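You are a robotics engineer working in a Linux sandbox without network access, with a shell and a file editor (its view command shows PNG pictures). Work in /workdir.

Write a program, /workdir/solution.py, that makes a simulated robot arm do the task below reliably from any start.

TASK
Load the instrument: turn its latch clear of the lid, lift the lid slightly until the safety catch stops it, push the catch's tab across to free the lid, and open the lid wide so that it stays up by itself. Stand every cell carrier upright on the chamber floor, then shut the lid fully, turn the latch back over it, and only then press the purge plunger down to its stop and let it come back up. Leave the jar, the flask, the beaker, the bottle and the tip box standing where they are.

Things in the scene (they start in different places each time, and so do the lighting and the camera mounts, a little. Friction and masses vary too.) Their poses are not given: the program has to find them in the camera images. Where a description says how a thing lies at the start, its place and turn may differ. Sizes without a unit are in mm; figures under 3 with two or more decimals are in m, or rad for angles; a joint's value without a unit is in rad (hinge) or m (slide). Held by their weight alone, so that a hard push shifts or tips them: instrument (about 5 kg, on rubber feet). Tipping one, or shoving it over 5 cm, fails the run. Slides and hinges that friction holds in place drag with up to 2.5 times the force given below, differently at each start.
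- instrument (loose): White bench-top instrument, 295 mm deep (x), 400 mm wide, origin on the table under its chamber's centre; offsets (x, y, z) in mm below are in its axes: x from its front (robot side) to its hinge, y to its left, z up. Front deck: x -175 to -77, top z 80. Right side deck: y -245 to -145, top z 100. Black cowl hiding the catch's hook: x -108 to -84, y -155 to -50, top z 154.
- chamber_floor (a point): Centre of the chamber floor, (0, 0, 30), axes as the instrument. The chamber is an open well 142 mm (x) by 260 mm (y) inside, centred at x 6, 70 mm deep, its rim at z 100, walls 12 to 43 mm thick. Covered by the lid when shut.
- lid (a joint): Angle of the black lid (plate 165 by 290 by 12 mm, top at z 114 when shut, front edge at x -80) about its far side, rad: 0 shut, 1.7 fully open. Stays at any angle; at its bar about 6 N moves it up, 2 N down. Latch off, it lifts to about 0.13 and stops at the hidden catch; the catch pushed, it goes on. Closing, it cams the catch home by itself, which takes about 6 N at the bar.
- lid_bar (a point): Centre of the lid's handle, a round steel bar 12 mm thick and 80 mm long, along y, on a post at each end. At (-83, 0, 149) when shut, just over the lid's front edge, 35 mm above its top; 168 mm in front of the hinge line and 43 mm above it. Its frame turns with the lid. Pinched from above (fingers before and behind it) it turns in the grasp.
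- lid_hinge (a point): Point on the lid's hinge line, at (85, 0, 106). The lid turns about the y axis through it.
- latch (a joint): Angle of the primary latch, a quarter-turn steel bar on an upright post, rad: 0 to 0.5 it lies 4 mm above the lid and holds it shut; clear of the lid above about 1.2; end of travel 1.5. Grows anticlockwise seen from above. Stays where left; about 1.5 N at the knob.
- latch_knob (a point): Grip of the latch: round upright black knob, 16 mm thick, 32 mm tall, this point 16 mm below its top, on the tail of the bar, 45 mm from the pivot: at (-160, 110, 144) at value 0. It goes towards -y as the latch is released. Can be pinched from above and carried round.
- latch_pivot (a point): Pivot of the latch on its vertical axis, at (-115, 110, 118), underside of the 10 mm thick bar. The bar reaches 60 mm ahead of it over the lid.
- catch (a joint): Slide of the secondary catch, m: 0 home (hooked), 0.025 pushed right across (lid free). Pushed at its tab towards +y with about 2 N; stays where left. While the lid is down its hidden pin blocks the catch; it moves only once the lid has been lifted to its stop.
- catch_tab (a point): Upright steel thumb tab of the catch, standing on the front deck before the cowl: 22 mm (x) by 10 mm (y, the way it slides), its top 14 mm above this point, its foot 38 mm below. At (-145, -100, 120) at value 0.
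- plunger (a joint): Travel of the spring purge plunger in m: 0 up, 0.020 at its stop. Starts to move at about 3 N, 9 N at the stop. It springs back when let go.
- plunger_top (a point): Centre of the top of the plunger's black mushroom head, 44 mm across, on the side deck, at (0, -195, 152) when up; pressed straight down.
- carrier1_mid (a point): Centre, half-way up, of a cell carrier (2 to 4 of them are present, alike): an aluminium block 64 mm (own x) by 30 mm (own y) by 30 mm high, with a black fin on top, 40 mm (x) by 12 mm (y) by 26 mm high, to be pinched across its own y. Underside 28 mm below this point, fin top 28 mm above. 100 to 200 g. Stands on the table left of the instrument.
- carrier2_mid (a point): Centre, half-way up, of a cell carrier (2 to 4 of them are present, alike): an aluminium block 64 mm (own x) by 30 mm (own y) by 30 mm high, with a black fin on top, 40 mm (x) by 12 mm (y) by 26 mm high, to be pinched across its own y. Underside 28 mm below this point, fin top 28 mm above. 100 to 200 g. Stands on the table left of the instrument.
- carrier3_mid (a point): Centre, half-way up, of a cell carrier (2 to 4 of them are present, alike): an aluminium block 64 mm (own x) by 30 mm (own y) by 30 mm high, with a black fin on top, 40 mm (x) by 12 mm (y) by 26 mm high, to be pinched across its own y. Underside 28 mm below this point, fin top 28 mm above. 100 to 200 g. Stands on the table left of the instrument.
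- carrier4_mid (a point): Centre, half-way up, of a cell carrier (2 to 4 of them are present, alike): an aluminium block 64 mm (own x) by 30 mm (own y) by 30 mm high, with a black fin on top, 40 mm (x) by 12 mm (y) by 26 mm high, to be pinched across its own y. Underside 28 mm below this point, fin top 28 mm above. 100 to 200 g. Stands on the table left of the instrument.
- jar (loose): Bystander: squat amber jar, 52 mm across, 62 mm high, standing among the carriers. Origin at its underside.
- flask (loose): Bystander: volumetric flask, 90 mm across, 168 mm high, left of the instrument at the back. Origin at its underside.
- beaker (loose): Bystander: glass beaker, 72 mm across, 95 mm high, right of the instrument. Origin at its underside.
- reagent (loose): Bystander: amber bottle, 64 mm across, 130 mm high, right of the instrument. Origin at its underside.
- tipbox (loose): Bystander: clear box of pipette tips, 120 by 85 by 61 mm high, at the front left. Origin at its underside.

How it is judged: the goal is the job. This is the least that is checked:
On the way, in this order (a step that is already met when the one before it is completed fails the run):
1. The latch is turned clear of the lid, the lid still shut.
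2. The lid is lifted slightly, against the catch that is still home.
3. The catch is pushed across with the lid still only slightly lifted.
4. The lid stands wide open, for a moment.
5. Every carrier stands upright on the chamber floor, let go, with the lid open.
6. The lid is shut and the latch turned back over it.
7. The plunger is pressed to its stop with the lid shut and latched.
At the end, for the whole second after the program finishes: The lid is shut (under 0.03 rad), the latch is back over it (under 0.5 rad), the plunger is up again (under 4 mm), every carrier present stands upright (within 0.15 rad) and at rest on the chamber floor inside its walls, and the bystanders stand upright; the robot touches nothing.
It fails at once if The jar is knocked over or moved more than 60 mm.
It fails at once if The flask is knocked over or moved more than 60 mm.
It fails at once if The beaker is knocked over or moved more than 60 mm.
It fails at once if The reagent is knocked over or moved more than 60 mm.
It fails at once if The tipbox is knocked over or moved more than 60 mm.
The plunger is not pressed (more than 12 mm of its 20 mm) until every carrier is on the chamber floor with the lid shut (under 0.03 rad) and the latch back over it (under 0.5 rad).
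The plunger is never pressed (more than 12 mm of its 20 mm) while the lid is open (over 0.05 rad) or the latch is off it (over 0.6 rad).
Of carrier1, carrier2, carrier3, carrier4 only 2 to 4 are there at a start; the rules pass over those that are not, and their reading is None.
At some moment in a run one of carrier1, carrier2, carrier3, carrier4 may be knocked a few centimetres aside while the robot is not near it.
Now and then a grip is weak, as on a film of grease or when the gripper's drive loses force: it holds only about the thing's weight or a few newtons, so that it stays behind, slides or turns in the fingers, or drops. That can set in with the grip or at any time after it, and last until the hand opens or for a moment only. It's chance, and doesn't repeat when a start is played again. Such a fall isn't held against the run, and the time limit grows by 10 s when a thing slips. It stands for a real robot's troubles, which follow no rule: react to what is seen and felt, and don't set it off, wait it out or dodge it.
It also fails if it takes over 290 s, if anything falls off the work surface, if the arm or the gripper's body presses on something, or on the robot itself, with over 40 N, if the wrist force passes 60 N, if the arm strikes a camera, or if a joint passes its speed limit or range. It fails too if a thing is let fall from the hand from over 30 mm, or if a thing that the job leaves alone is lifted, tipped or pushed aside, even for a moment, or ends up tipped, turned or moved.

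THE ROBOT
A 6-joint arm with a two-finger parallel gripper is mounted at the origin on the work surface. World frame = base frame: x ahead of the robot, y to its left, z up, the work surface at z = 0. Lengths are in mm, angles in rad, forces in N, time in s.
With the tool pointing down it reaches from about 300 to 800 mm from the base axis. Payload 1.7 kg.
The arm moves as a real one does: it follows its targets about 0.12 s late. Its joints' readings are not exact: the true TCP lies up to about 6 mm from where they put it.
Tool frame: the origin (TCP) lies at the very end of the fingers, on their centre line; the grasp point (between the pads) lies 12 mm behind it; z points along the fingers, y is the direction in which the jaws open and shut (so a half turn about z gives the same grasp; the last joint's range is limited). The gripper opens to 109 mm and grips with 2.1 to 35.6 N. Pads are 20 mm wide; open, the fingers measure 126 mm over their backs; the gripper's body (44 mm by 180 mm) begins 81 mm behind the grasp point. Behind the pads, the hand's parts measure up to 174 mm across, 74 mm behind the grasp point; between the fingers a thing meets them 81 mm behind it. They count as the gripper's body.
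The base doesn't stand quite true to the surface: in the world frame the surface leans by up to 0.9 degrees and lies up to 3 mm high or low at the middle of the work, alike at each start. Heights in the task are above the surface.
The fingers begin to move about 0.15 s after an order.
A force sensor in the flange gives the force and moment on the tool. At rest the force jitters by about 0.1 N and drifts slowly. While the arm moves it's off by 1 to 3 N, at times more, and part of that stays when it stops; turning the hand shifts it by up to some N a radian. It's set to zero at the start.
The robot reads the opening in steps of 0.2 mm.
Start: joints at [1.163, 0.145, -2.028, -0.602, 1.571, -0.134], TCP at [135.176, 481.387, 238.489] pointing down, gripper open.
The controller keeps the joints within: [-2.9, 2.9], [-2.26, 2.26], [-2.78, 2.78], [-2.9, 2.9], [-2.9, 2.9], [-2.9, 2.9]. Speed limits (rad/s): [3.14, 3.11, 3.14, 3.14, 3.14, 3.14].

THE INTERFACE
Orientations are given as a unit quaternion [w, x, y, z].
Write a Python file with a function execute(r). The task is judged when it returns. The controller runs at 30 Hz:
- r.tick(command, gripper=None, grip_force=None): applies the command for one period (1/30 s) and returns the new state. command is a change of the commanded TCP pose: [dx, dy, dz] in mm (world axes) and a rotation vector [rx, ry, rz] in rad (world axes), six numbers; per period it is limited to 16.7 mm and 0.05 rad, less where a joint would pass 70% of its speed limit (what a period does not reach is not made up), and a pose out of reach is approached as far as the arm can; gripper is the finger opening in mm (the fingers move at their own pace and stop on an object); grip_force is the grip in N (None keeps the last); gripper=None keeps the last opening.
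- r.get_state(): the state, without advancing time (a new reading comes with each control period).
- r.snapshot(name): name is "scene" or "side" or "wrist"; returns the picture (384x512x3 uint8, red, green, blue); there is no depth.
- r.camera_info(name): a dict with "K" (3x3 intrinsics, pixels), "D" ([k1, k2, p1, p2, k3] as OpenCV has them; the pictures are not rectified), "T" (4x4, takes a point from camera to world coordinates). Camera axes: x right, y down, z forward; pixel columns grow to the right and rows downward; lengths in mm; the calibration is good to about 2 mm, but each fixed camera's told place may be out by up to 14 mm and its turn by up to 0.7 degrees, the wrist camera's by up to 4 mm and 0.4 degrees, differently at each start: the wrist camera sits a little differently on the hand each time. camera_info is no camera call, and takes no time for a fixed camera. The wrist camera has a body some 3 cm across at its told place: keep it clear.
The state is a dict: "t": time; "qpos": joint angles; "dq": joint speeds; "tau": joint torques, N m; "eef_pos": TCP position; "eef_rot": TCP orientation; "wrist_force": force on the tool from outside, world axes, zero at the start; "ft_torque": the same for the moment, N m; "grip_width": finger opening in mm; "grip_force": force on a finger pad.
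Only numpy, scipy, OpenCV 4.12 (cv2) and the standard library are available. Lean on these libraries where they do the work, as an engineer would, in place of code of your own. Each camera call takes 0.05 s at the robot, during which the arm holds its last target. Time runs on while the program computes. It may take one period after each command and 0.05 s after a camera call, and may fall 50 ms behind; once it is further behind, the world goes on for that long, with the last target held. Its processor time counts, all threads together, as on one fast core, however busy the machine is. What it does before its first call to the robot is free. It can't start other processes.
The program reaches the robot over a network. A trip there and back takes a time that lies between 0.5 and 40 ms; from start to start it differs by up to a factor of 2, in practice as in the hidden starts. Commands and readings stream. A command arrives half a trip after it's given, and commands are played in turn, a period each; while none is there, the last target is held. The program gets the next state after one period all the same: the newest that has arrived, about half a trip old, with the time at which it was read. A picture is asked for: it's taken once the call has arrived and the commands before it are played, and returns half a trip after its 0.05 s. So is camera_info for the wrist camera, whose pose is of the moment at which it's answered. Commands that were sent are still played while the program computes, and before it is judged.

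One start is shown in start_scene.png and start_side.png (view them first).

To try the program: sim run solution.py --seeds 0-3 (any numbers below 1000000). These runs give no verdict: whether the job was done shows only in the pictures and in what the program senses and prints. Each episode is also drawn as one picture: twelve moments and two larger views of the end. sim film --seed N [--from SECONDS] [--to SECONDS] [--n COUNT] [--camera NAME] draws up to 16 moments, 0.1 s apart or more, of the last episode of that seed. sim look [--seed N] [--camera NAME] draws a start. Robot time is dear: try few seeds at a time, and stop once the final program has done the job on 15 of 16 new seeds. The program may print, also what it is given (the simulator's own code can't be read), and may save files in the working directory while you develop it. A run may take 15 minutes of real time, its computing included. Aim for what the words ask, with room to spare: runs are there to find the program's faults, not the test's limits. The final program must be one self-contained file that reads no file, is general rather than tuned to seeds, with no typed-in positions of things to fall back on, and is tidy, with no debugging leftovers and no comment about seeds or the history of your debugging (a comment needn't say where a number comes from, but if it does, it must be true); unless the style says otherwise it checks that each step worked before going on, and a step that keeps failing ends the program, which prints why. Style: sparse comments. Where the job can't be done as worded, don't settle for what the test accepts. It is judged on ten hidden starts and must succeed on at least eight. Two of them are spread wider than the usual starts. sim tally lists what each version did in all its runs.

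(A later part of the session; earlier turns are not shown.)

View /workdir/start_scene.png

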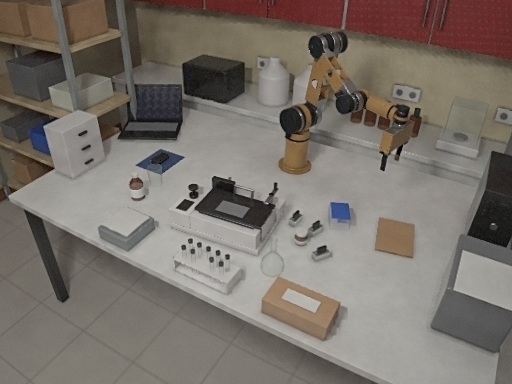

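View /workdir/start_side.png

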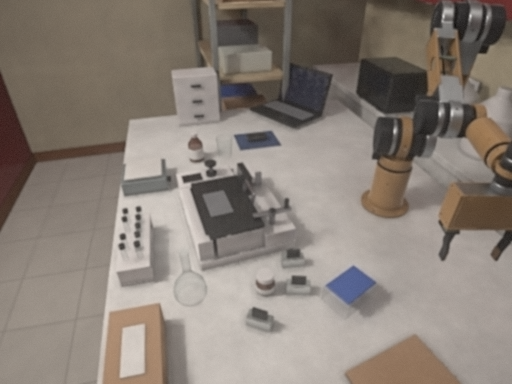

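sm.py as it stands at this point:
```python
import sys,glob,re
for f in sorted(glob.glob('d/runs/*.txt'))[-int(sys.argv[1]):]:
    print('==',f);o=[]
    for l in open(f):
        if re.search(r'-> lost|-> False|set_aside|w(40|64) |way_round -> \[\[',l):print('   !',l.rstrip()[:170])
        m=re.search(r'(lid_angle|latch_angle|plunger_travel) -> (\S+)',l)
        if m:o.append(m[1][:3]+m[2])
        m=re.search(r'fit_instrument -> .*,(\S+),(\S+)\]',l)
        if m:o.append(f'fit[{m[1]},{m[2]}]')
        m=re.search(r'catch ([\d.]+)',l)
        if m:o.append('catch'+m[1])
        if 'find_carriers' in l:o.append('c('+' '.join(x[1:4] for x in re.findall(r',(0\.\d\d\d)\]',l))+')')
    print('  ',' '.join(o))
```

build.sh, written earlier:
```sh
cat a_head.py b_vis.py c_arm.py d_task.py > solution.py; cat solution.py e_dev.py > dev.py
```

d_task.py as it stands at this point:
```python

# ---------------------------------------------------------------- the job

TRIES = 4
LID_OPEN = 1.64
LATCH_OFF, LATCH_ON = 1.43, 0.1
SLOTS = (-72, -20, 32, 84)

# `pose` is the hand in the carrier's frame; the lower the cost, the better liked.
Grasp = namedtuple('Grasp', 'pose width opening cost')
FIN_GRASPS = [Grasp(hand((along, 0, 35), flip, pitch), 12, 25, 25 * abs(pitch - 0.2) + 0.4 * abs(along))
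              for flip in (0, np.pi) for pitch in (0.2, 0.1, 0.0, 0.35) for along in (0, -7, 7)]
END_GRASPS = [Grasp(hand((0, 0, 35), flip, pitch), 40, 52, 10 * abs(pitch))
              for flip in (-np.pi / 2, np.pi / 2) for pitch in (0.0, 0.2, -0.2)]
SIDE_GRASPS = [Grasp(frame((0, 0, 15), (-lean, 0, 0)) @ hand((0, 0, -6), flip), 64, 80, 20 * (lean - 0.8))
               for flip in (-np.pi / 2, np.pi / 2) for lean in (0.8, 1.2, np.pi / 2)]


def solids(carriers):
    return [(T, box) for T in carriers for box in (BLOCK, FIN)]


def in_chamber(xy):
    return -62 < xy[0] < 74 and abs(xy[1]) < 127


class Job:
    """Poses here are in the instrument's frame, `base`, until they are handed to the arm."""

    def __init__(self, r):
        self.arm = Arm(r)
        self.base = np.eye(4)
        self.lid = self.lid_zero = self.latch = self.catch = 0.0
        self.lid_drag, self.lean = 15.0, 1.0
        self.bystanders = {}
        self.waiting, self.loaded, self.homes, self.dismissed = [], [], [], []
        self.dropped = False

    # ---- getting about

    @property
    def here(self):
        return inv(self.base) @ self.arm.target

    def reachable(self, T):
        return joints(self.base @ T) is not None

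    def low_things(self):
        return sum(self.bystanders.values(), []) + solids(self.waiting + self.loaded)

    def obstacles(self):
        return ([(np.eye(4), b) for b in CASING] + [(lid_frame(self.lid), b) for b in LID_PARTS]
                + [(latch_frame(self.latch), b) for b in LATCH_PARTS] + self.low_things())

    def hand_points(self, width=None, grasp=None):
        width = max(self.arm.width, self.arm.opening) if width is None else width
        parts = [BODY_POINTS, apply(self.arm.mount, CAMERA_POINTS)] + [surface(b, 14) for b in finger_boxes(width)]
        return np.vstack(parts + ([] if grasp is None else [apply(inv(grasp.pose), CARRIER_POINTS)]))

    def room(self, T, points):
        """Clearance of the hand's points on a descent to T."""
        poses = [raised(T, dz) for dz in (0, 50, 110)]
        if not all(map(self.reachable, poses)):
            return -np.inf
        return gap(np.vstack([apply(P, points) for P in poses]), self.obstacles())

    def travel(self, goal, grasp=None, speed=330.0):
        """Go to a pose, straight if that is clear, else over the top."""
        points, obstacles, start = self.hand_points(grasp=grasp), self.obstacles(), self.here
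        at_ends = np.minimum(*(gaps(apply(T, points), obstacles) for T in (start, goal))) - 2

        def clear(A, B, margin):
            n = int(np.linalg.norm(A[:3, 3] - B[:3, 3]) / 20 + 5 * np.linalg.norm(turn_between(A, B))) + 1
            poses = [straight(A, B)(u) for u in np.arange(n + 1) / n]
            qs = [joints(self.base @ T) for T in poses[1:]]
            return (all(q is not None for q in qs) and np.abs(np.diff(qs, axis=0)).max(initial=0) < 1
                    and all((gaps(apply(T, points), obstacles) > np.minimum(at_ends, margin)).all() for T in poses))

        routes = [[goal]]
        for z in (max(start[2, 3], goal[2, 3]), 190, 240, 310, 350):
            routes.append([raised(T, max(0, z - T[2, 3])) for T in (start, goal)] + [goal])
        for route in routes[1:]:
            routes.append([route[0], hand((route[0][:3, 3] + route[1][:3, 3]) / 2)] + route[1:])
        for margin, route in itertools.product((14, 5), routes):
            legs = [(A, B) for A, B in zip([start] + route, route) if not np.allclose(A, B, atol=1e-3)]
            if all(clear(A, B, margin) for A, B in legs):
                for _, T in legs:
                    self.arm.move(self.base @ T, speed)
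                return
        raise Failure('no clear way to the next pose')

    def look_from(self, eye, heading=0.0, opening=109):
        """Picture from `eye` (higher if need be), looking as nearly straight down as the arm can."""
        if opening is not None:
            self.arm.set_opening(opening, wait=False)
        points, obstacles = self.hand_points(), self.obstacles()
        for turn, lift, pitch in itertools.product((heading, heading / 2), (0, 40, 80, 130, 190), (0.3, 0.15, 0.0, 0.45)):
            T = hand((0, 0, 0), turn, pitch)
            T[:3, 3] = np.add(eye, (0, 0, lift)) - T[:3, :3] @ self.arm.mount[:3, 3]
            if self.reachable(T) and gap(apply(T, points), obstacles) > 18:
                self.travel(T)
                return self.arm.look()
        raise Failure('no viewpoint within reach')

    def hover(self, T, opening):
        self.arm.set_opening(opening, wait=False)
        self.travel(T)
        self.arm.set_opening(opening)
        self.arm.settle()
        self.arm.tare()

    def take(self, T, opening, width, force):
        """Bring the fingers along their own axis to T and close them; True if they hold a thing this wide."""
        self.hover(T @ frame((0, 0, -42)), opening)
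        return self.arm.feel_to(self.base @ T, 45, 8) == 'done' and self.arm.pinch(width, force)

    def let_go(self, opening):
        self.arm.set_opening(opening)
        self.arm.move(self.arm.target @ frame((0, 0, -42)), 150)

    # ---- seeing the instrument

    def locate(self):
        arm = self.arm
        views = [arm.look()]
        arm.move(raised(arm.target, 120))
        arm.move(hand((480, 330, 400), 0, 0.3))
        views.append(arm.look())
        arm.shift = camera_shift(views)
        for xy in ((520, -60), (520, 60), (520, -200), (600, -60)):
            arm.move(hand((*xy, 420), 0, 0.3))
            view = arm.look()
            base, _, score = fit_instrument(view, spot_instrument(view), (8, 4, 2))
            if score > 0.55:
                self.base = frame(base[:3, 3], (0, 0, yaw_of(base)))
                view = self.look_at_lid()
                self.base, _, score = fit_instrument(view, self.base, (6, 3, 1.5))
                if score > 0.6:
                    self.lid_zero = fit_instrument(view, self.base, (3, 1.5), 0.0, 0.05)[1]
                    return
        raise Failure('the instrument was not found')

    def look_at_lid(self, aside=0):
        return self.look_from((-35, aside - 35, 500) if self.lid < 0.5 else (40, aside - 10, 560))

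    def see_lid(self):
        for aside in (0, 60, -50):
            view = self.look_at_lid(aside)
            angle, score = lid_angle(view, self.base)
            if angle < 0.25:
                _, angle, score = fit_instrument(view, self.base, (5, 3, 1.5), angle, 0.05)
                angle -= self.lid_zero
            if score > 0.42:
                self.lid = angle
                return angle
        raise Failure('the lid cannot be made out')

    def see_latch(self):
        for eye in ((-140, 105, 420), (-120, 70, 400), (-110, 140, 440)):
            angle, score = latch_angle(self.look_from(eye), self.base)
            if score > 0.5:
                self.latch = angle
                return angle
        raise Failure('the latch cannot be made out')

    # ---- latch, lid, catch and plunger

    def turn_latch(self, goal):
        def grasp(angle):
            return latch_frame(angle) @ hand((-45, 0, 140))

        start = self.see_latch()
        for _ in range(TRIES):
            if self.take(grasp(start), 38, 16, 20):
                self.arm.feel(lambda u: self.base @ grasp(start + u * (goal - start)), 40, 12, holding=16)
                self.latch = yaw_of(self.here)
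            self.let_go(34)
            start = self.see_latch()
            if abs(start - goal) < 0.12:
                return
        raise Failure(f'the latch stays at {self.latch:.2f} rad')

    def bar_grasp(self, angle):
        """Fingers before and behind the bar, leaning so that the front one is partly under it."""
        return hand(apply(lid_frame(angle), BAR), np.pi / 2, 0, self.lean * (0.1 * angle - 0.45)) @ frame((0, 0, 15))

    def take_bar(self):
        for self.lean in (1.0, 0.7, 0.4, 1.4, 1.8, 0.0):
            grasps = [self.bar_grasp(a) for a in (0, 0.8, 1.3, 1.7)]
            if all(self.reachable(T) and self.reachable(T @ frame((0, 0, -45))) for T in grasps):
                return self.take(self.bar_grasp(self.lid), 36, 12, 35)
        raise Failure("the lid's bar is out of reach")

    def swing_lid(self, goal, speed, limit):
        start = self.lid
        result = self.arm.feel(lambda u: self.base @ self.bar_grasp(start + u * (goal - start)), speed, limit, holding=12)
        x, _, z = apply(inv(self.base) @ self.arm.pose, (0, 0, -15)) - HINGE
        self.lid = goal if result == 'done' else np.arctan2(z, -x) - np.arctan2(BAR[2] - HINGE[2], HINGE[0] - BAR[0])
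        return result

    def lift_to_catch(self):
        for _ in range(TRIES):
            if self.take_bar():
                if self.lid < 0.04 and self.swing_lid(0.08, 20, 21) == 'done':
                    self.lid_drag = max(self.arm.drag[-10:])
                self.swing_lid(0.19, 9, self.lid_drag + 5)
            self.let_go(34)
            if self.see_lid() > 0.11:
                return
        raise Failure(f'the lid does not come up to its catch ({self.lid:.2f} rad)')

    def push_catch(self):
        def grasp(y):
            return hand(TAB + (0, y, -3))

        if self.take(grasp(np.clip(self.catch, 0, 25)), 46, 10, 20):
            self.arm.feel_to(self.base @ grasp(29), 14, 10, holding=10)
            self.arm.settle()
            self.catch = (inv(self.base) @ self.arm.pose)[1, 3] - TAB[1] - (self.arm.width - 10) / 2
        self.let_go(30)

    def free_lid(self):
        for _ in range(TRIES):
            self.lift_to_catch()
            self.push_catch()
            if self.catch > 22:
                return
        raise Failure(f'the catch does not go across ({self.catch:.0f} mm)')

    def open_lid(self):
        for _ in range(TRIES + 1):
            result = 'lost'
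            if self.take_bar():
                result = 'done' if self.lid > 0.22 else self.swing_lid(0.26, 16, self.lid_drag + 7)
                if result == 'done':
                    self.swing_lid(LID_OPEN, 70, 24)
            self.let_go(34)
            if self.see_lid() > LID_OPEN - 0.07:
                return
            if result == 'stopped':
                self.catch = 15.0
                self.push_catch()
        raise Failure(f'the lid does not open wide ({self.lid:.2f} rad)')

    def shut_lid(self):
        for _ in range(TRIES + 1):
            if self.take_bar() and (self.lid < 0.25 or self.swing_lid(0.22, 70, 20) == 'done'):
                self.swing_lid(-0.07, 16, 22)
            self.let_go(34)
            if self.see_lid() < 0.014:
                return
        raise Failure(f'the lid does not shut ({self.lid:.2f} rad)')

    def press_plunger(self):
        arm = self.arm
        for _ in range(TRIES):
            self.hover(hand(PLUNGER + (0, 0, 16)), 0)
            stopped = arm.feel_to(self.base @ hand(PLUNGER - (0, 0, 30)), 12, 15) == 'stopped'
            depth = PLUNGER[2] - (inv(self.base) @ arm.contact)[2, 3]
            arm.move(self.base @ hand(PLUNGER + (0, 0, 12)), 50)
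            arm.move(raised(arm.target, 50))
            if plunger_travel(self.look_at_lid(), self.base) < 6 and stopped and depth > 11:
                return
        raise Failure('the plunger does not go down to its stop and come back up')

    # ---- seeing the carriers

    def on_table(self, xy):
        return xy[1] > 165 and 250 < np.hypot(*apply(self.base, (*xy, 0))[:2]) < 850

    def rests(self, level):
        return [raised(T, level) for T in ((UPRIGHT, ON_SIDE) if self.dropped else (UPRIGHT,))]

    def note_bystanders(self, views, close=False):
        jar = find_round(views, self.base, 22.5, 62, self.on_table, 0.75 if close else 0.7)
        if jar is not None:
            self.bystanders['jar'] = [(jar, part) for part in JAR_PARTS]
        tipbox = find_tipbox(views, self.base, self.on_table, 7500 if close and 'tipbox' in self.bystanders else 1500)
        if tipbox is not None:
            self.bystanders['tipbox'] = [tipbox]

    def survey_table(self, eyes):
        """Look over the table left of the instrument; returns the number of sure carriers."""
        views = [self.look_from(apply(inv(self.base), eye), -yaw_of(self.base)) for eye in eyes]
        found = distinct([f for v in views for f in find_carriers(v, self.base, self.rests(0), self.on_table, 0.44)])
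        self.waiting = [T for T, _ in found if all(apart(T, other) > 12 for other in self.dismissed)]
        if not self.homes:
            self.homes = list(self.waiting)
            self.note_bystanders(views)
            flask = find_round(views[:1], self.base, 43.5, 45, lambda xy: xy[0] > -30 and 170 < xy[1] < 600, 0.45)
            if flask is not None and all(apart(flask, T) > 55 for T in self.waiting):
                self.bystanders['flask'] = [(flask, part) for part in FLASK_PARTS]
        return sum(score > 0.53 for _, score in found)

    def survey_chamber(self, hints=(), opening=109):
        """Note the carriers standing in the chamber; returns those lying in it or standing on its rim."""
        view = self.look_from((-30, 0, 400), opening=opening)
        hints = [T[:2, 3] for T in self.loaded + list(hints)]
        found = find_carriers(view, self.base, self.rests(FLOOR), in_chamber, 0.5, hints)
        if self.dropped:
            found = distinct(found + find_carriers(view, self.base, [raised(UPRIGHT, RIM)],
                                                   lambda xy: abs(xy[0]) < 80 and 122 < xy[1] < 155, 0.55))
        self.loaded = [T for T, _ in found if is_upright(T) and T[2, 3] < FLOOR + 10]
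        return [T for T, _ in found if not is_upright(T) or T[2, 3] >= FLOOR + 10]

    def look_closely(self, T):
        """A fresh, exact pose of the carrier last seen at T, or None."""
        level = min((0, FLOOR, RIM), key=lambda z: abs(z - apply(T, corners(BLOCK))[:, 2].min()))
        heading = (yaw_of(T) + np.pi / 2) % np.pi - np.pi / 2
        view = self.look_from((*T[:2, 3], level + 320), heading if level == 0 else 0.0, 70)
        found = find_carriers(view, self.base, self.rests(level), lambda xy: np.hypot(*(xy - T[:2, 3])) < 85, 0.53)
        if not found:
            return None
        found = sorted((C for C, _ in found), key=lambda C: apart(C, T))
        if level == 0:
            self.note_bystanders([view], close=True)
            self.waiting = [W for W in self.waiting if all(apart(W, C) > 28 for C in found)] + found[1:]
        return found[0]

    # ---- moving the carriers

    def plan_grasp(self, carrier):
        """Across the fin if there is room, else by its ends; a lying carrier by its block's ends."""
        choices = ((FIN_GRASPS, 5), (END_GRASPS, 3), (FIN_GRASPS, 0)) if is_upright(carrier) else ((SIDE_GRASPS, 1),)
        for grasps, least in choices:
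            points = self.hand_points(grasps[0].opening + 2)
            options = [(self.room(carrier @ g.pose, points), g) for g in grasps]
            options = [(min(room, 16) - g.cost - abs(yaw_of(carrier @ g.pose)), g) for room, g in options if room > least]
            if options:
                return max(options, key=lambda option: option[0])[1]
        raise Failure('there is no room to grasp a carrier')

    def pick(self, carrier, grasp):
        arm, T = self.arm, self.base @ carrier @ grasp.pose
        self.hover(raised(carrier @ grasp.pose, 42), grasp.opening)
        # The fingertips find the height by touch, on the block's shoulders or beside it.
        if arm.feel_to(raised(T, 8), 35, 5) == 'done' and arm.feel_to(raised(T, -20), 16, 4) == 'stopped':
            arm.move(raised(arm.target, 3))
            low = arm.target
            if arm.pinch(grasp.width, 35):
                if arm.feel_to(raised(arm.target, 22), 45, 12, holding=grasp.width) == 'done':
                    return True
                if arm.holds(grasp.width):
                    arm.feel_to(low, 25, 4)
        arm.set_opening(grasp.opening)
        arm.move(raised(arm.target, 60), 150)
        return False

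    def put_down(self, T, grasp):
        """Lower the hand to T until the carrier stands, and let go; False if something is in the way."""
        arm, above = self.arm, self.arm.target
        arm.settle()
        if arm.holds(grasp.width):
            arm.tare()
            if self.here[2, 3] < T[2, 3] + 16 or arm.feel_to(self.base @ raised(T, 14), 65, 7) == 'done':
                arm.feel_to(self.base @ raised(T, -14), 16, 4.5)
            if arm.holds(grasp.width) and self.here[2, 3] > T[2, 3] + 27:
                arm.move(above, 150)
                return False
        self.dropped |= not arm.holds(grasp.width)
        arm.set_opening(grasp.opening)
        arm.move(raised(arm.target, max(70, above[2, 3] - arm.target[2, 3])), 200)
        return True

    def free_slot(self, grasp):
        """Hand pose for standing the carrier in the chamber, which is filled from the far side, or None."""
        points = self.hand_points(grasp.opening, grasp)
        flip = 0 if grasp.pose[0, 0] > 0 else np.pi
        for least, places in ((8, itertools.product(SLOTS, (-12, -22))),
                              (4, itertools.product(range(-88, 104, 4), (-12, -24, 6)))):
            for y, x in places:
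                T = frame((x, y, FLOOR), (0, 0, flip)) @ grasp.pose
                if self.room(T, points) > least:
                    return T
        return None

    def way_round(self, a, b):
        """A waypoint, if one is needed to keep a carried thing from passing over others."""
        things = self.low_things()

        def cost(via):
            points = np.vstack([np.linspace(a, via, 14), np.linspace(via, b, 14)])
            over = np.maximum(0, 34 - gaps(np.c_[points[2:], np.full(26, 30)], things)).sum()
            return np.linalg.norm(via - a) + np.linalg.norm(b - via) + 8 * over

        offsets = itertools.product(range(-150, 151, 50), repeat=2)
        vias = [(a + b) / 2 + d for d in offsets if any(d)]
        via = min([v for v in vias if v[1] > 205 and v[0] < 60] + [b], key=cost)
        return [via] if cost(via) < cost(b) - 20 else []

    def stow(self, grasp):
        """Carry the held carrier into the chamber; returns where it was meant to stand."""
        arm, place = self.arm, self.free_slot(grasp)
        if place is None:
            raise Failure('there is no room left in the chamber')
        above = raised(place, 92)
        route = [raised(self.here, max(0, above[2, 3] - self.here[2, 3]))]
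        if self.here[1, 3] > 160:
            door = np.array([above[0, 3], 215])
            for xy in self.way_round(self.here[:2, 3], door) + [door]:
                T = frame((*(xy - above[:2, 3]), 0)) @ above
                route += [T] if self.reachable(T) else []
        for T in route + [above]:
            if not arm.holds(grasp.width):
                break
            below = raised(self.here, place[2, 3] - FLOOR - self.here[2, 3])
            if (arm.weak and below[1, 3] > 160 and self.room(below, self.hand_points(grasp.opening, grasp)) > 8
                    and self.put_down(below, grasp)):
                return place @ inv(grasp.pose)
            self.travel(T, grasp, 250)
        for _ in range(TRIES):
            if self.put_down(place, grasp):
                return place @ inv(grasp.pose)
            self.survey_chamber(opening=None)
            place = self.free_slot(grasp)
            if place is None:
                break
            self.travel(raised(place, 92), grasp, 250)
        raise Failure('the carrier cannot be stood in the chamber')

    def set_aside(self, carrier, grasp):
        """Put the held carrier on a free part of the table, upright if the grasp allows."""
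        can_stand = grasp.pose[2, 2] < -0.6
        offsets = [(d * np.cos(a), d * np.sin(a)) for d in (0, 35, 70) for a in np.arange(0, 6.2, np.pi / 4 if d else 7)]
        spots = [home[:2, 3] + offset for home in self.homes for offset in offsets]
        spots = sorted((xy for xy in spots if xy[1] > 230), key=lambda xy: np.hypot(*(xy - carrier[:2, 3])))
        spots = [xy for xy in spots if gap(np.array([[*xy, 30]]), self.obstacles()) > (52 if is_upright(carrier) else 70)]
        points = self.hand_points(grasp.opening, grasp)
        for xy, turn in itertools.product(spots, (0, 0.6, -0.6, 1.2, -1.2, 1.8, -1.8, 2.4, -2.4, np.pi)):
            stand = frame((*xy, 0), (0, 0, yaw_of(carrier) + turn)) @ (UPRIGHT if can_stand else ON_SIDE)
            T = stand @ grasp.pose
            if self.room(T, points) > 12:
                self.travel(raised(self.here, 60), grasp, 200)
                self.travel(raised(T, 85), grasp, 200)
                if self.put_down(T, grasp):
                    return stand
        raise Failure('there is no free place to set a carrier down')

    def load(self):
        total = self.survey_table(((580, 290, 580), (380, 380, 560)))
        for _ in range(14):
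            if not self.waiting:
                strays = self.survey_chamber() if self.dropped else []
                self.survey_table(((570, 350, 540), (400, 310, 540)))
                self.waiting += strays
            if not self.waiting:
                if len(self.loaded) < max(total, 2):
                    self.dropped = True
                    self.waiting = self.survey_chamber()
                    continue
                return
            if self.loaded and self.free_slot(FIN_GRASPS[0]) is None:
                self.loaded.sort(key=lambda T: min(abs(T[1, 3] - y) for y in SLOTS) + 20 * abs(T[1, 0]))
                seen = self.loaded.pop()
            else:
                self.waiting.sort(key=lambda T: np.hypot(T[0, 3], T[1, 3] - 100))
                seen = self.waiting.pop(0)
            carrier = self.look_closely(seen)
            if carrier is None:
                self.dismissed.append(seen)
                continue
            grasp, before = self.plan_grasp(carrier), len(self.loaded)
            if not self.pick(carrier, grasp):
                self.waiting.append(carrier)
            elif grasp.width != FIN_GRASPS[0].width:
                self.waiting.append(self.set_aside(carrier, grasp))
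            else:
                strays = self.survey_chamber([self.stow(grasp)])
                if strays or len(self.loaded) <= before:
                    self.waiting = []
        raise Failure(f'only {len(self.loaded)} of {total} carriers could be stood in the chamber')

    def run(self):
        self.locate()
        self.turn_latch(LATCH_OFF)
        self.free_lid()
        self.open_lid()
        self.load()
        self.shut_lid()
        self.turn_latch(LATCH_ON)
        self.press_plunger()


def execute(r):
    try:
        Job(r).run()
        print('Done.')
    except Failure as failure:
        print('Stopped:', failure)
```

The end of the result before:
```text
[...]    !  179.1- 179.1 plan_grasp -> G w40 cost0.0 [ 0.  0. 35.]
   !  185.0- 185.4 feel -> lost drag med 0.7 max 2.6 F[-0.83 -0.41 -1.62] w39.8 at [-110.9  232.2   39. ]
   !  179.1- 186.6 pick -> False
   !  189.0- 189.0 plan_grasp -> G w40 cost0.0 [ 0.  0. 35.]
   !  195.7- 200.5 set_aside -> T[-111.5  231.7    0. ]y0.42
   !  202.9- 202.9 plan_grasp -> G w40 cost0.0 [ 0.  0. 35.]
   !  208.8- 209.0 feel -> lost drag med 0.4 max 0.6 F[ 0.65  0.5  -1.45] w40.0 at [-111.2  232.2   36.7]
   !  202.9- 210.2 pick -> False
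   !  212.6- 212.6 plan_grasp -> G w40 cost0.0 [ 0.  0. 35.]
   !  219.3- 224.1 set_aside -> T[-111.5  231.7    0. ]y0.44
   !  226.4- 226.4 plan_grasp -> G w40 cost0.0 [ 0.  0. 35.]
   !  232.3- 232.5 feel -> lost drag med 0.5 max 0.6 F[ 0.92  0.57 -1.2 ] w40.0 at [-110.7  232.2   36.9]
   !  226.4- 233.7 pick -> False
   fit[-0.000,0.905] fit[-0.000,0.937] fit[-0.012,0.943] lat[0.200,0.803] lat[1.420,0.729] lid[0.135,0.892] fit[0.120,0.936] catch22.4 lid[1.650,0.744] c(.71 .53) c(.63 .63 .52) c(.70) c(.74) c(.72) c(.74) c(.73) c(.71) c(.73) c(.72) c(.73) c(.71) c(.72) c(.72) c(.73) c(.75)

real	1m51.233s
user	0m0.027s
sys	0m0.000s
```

```bash
cd /workdir; python3 - <<'E'
s=open('d_task.py').read()
s=s.replace("""        points = self.hand_points(grasp.opening, grasp)
        for xy, turn in""","""        points, next_points = self.hand_points(grasp.opening, grasp), self.hand_points(FIN_GRASPS[0].opening)
        for xy, turn in""")
s=s.replace("""            if self.room(T, points) > 12:
""","""            again = [stand @ g.pose for g in FIN_GRASPS if g.cost == 0]
            if self.room(T, points) > 12 and (not can_stand or max(self.room(G, next_points) for G in again) > 14):
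""")
s=s.replace('''"""Put the held carrier on a free part of the table, upright if the grasp allows."""''','''"""Put the held carrier where its fin is easy to grasp, upright if the present grasp allows."""''')
a=s.index("    def push_catch");b=s.index("    def free_lid")
s=s[:a]+'''    def push_catch(self):
        arm = self.arm
        if self.take(hand(TAB + (0, min(self.catch, 25), -3)), 46, 10, 20):
            start = (inv(self.base) @ arm.pose)[1, 3]
            arm.feel_to(self.base @ frame((0, 32 - self.catch, 0)) @ self.here, 14, 10, holding=10)
            arm.settle()
            self.catch += (inv(self.base) @ arm.pose)[1, 3] - start - max(0, arm.width - 10) / 2
        self.let_go(30)

'''+s[b:]
s=s.replace("LATCH_OFF, LATCH_ON = 1.43, 0.1","LATCH_OFF, LATCH_ON = 1.44, 0.06").replace("def turn_latch(self, goal):","def turn_latch(self, goal, tolerance):").replace("abs(start - goal) < 0.12","abs(start - goal) < tolerance").replace("(LATCH_OFF)","(LATCH_OFF, 0.13)").replace("(LATCH_ON)","(LATCH_ON, 0.2)")
open('d_task.py','w').write(s)
E
sh build.sh; sim run dev.py --seeds 6; sim run dev.py --seeds 10-12;  python3 sm.py 4; python3 -c "
exec(open('vw.py').read())
L,V=load('23209');W=[V[4],V[-2]]
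I=[]
for w in W:
  v=View(*w['args']);a,s=latch_angle(v,w['base']);I.append(draw(v,[moved(w['base']@latch_frame(a),LATCH_EDGES)],4)[250:1050,700:1400])
cv2.imwrite('d/m.png',np.hstack(I))"
```

View /workdir/d/m.png

```text
seed 6: ran (156.79 s, 4.37 s of it while the program computed)
  peaks (forces smoothed over 0.04 s; joint_speed as a share of its limit): {'wrist_N': 27.76, 'joint_speed': 0.46}
  printed:
    Done.
    d/runs/230696_6068 t 155.4
seed 6 drawn, picture: /workdir/pics/film_17_6.png
1 run
seed 10: ran (136.52 s, 3.53 s of it while the program computed)
  peaks (forces smoothed over 0.04 s; joint_speed as a share of its limit): {'wrist_N': 28.32, 'joint_speed': 0.44}
  printed:
    Done.
    d/runs/230887_22512 t 135.1
seed 11: ran (169.25 s, 5.74 s of it while the program computed)
  peaks (forces smoothed over 0.04 s; joint_speed as a share of its limit): {'wrist_N': 28.22, 'joint_speed': 0.47}
  printed:
    Done.
    d/runs/230932_95406 t 167.9
seed 12: ran (163.87 s, 6.01 s of it while the program computed)
  peaks (forces smoothed over 0.04 s; joint_speed as a share of its limit): {'wrist_N': 28.15, 'joint_speed': 0.44}
  printed:
    Done.
    d/runs/230917_38914 t 162.5
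seed 10 drawn, picture: /workdir/pics/film_20_10.png
seed 11 drawn, picture: /workdir/pics/film_20_11.png
seed 12 drawn, picture: /workdir/pics/film_20_12.png
3 run
== d/runs/230696_6068.txt
   !   53.5-  53.5 plan_grasp -> G w40 cost0.0 [ 0.  0. 35.]
   !   60.0-  66.2 set_aside -> T[-111.6  231.7    0. ]y-0.78
   !  108.2- 108.2 way_round -> [[-177.19  296.97]]
   fit[-0.000,0.905] fit[-0.000,0.937] fit[-0.012,0.943] lat[0.200,0.792] lat[1.420,0.732] lid[0.135,0.894] fit[0.120,0.936] catch22.3 lid[1.650,0.762] c(.71 .54) c(.63 .61 .53) c(.71) c(.71) c(.70) c(.73) c(.95 .75) c(.72) c(.88 .73 .63) c() c() lid[0.015,0.863] fit[-0.013,0.938] lat[1.420,0.741] lat[0.100,0.780] plu-2
== d/runs/230887_22512.txt
   !   60.7-  60.7 way_round -> [[-45.37 257.24]]
   !   80.1-  80.1 way_round -> [[-153.58  319.47]]
   fit[-0.000,0.922] fit[-0.000,0.927] fit[-0.008,0.928] lat[0.120,0.801] lat[1.400,0.704] lid[0.120,0.866] fit[0.120,0.929] catch23.6 lid[1.650,0.659] c(.74 .45) c(.63) c(.74) c(.81) c(.81) c(.91 .81) c() c(.47) c() c() c(.48) lid[0.000,0.851] fit[-0.012,0.905] lat[1.400,0.732] lat[0.080,0.797] plu-1
== d/runs/230917_38914.txt
   !   77.6-  77.6 way_round -> [[-185.01  402.61]]
   fit[0.000,0.863] fit[-0.000,0.908] fit[-0.005,0.906] lat[0.220,0.835] lat[1.400,0.802] lid[0.120,0.865] fit[0.126,0.904] catch22.9 lid[1.650,0.720] c(.71 .62 .58 .51) c(.85 .83 .73 .67) c(.76) c(.81) c(.86) c(.93 .78) c(.74 .73) c(.91 .84 .65) c(.82) c(.91 .86 .84 .76) c() c() lid[0.000,0.865] fit[-0.001,0.888] lat[1.420,0.813] lat[0.080,0.837] plu-1
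== d/runs/230932_95406.txt
   !   92.5-  93.0 feel -> lost drag med -0.1 max 1.4 F[-1.42 -0.92 -2.54] w11.9 at [-190.2  395.1   45.2]
   !   88.0-  94.4 pick -> False
   fit[-0.000,0.906] fit[-0.000,0.926] fit[-0.018,0.935] lat[0.220,0.823] lat[1.460,0.733] lid[0.120,0.921] fit[0.115,0.934] catch23.3 lid[1.650,0.748] c(.60 .57 .56) c(.73 .70 .56 .54) c(.74 .63) c(.77) c(.71) c(.93 .76) c(.64) c(.76) c(.93 .87 .72) c(.66) c(.93 .86 .73 .72) c() c() lid[0.000,0.839] fit[-0.016,0.938] lat[1.460,0.724] lat[0.080,0.848] plu-2
```

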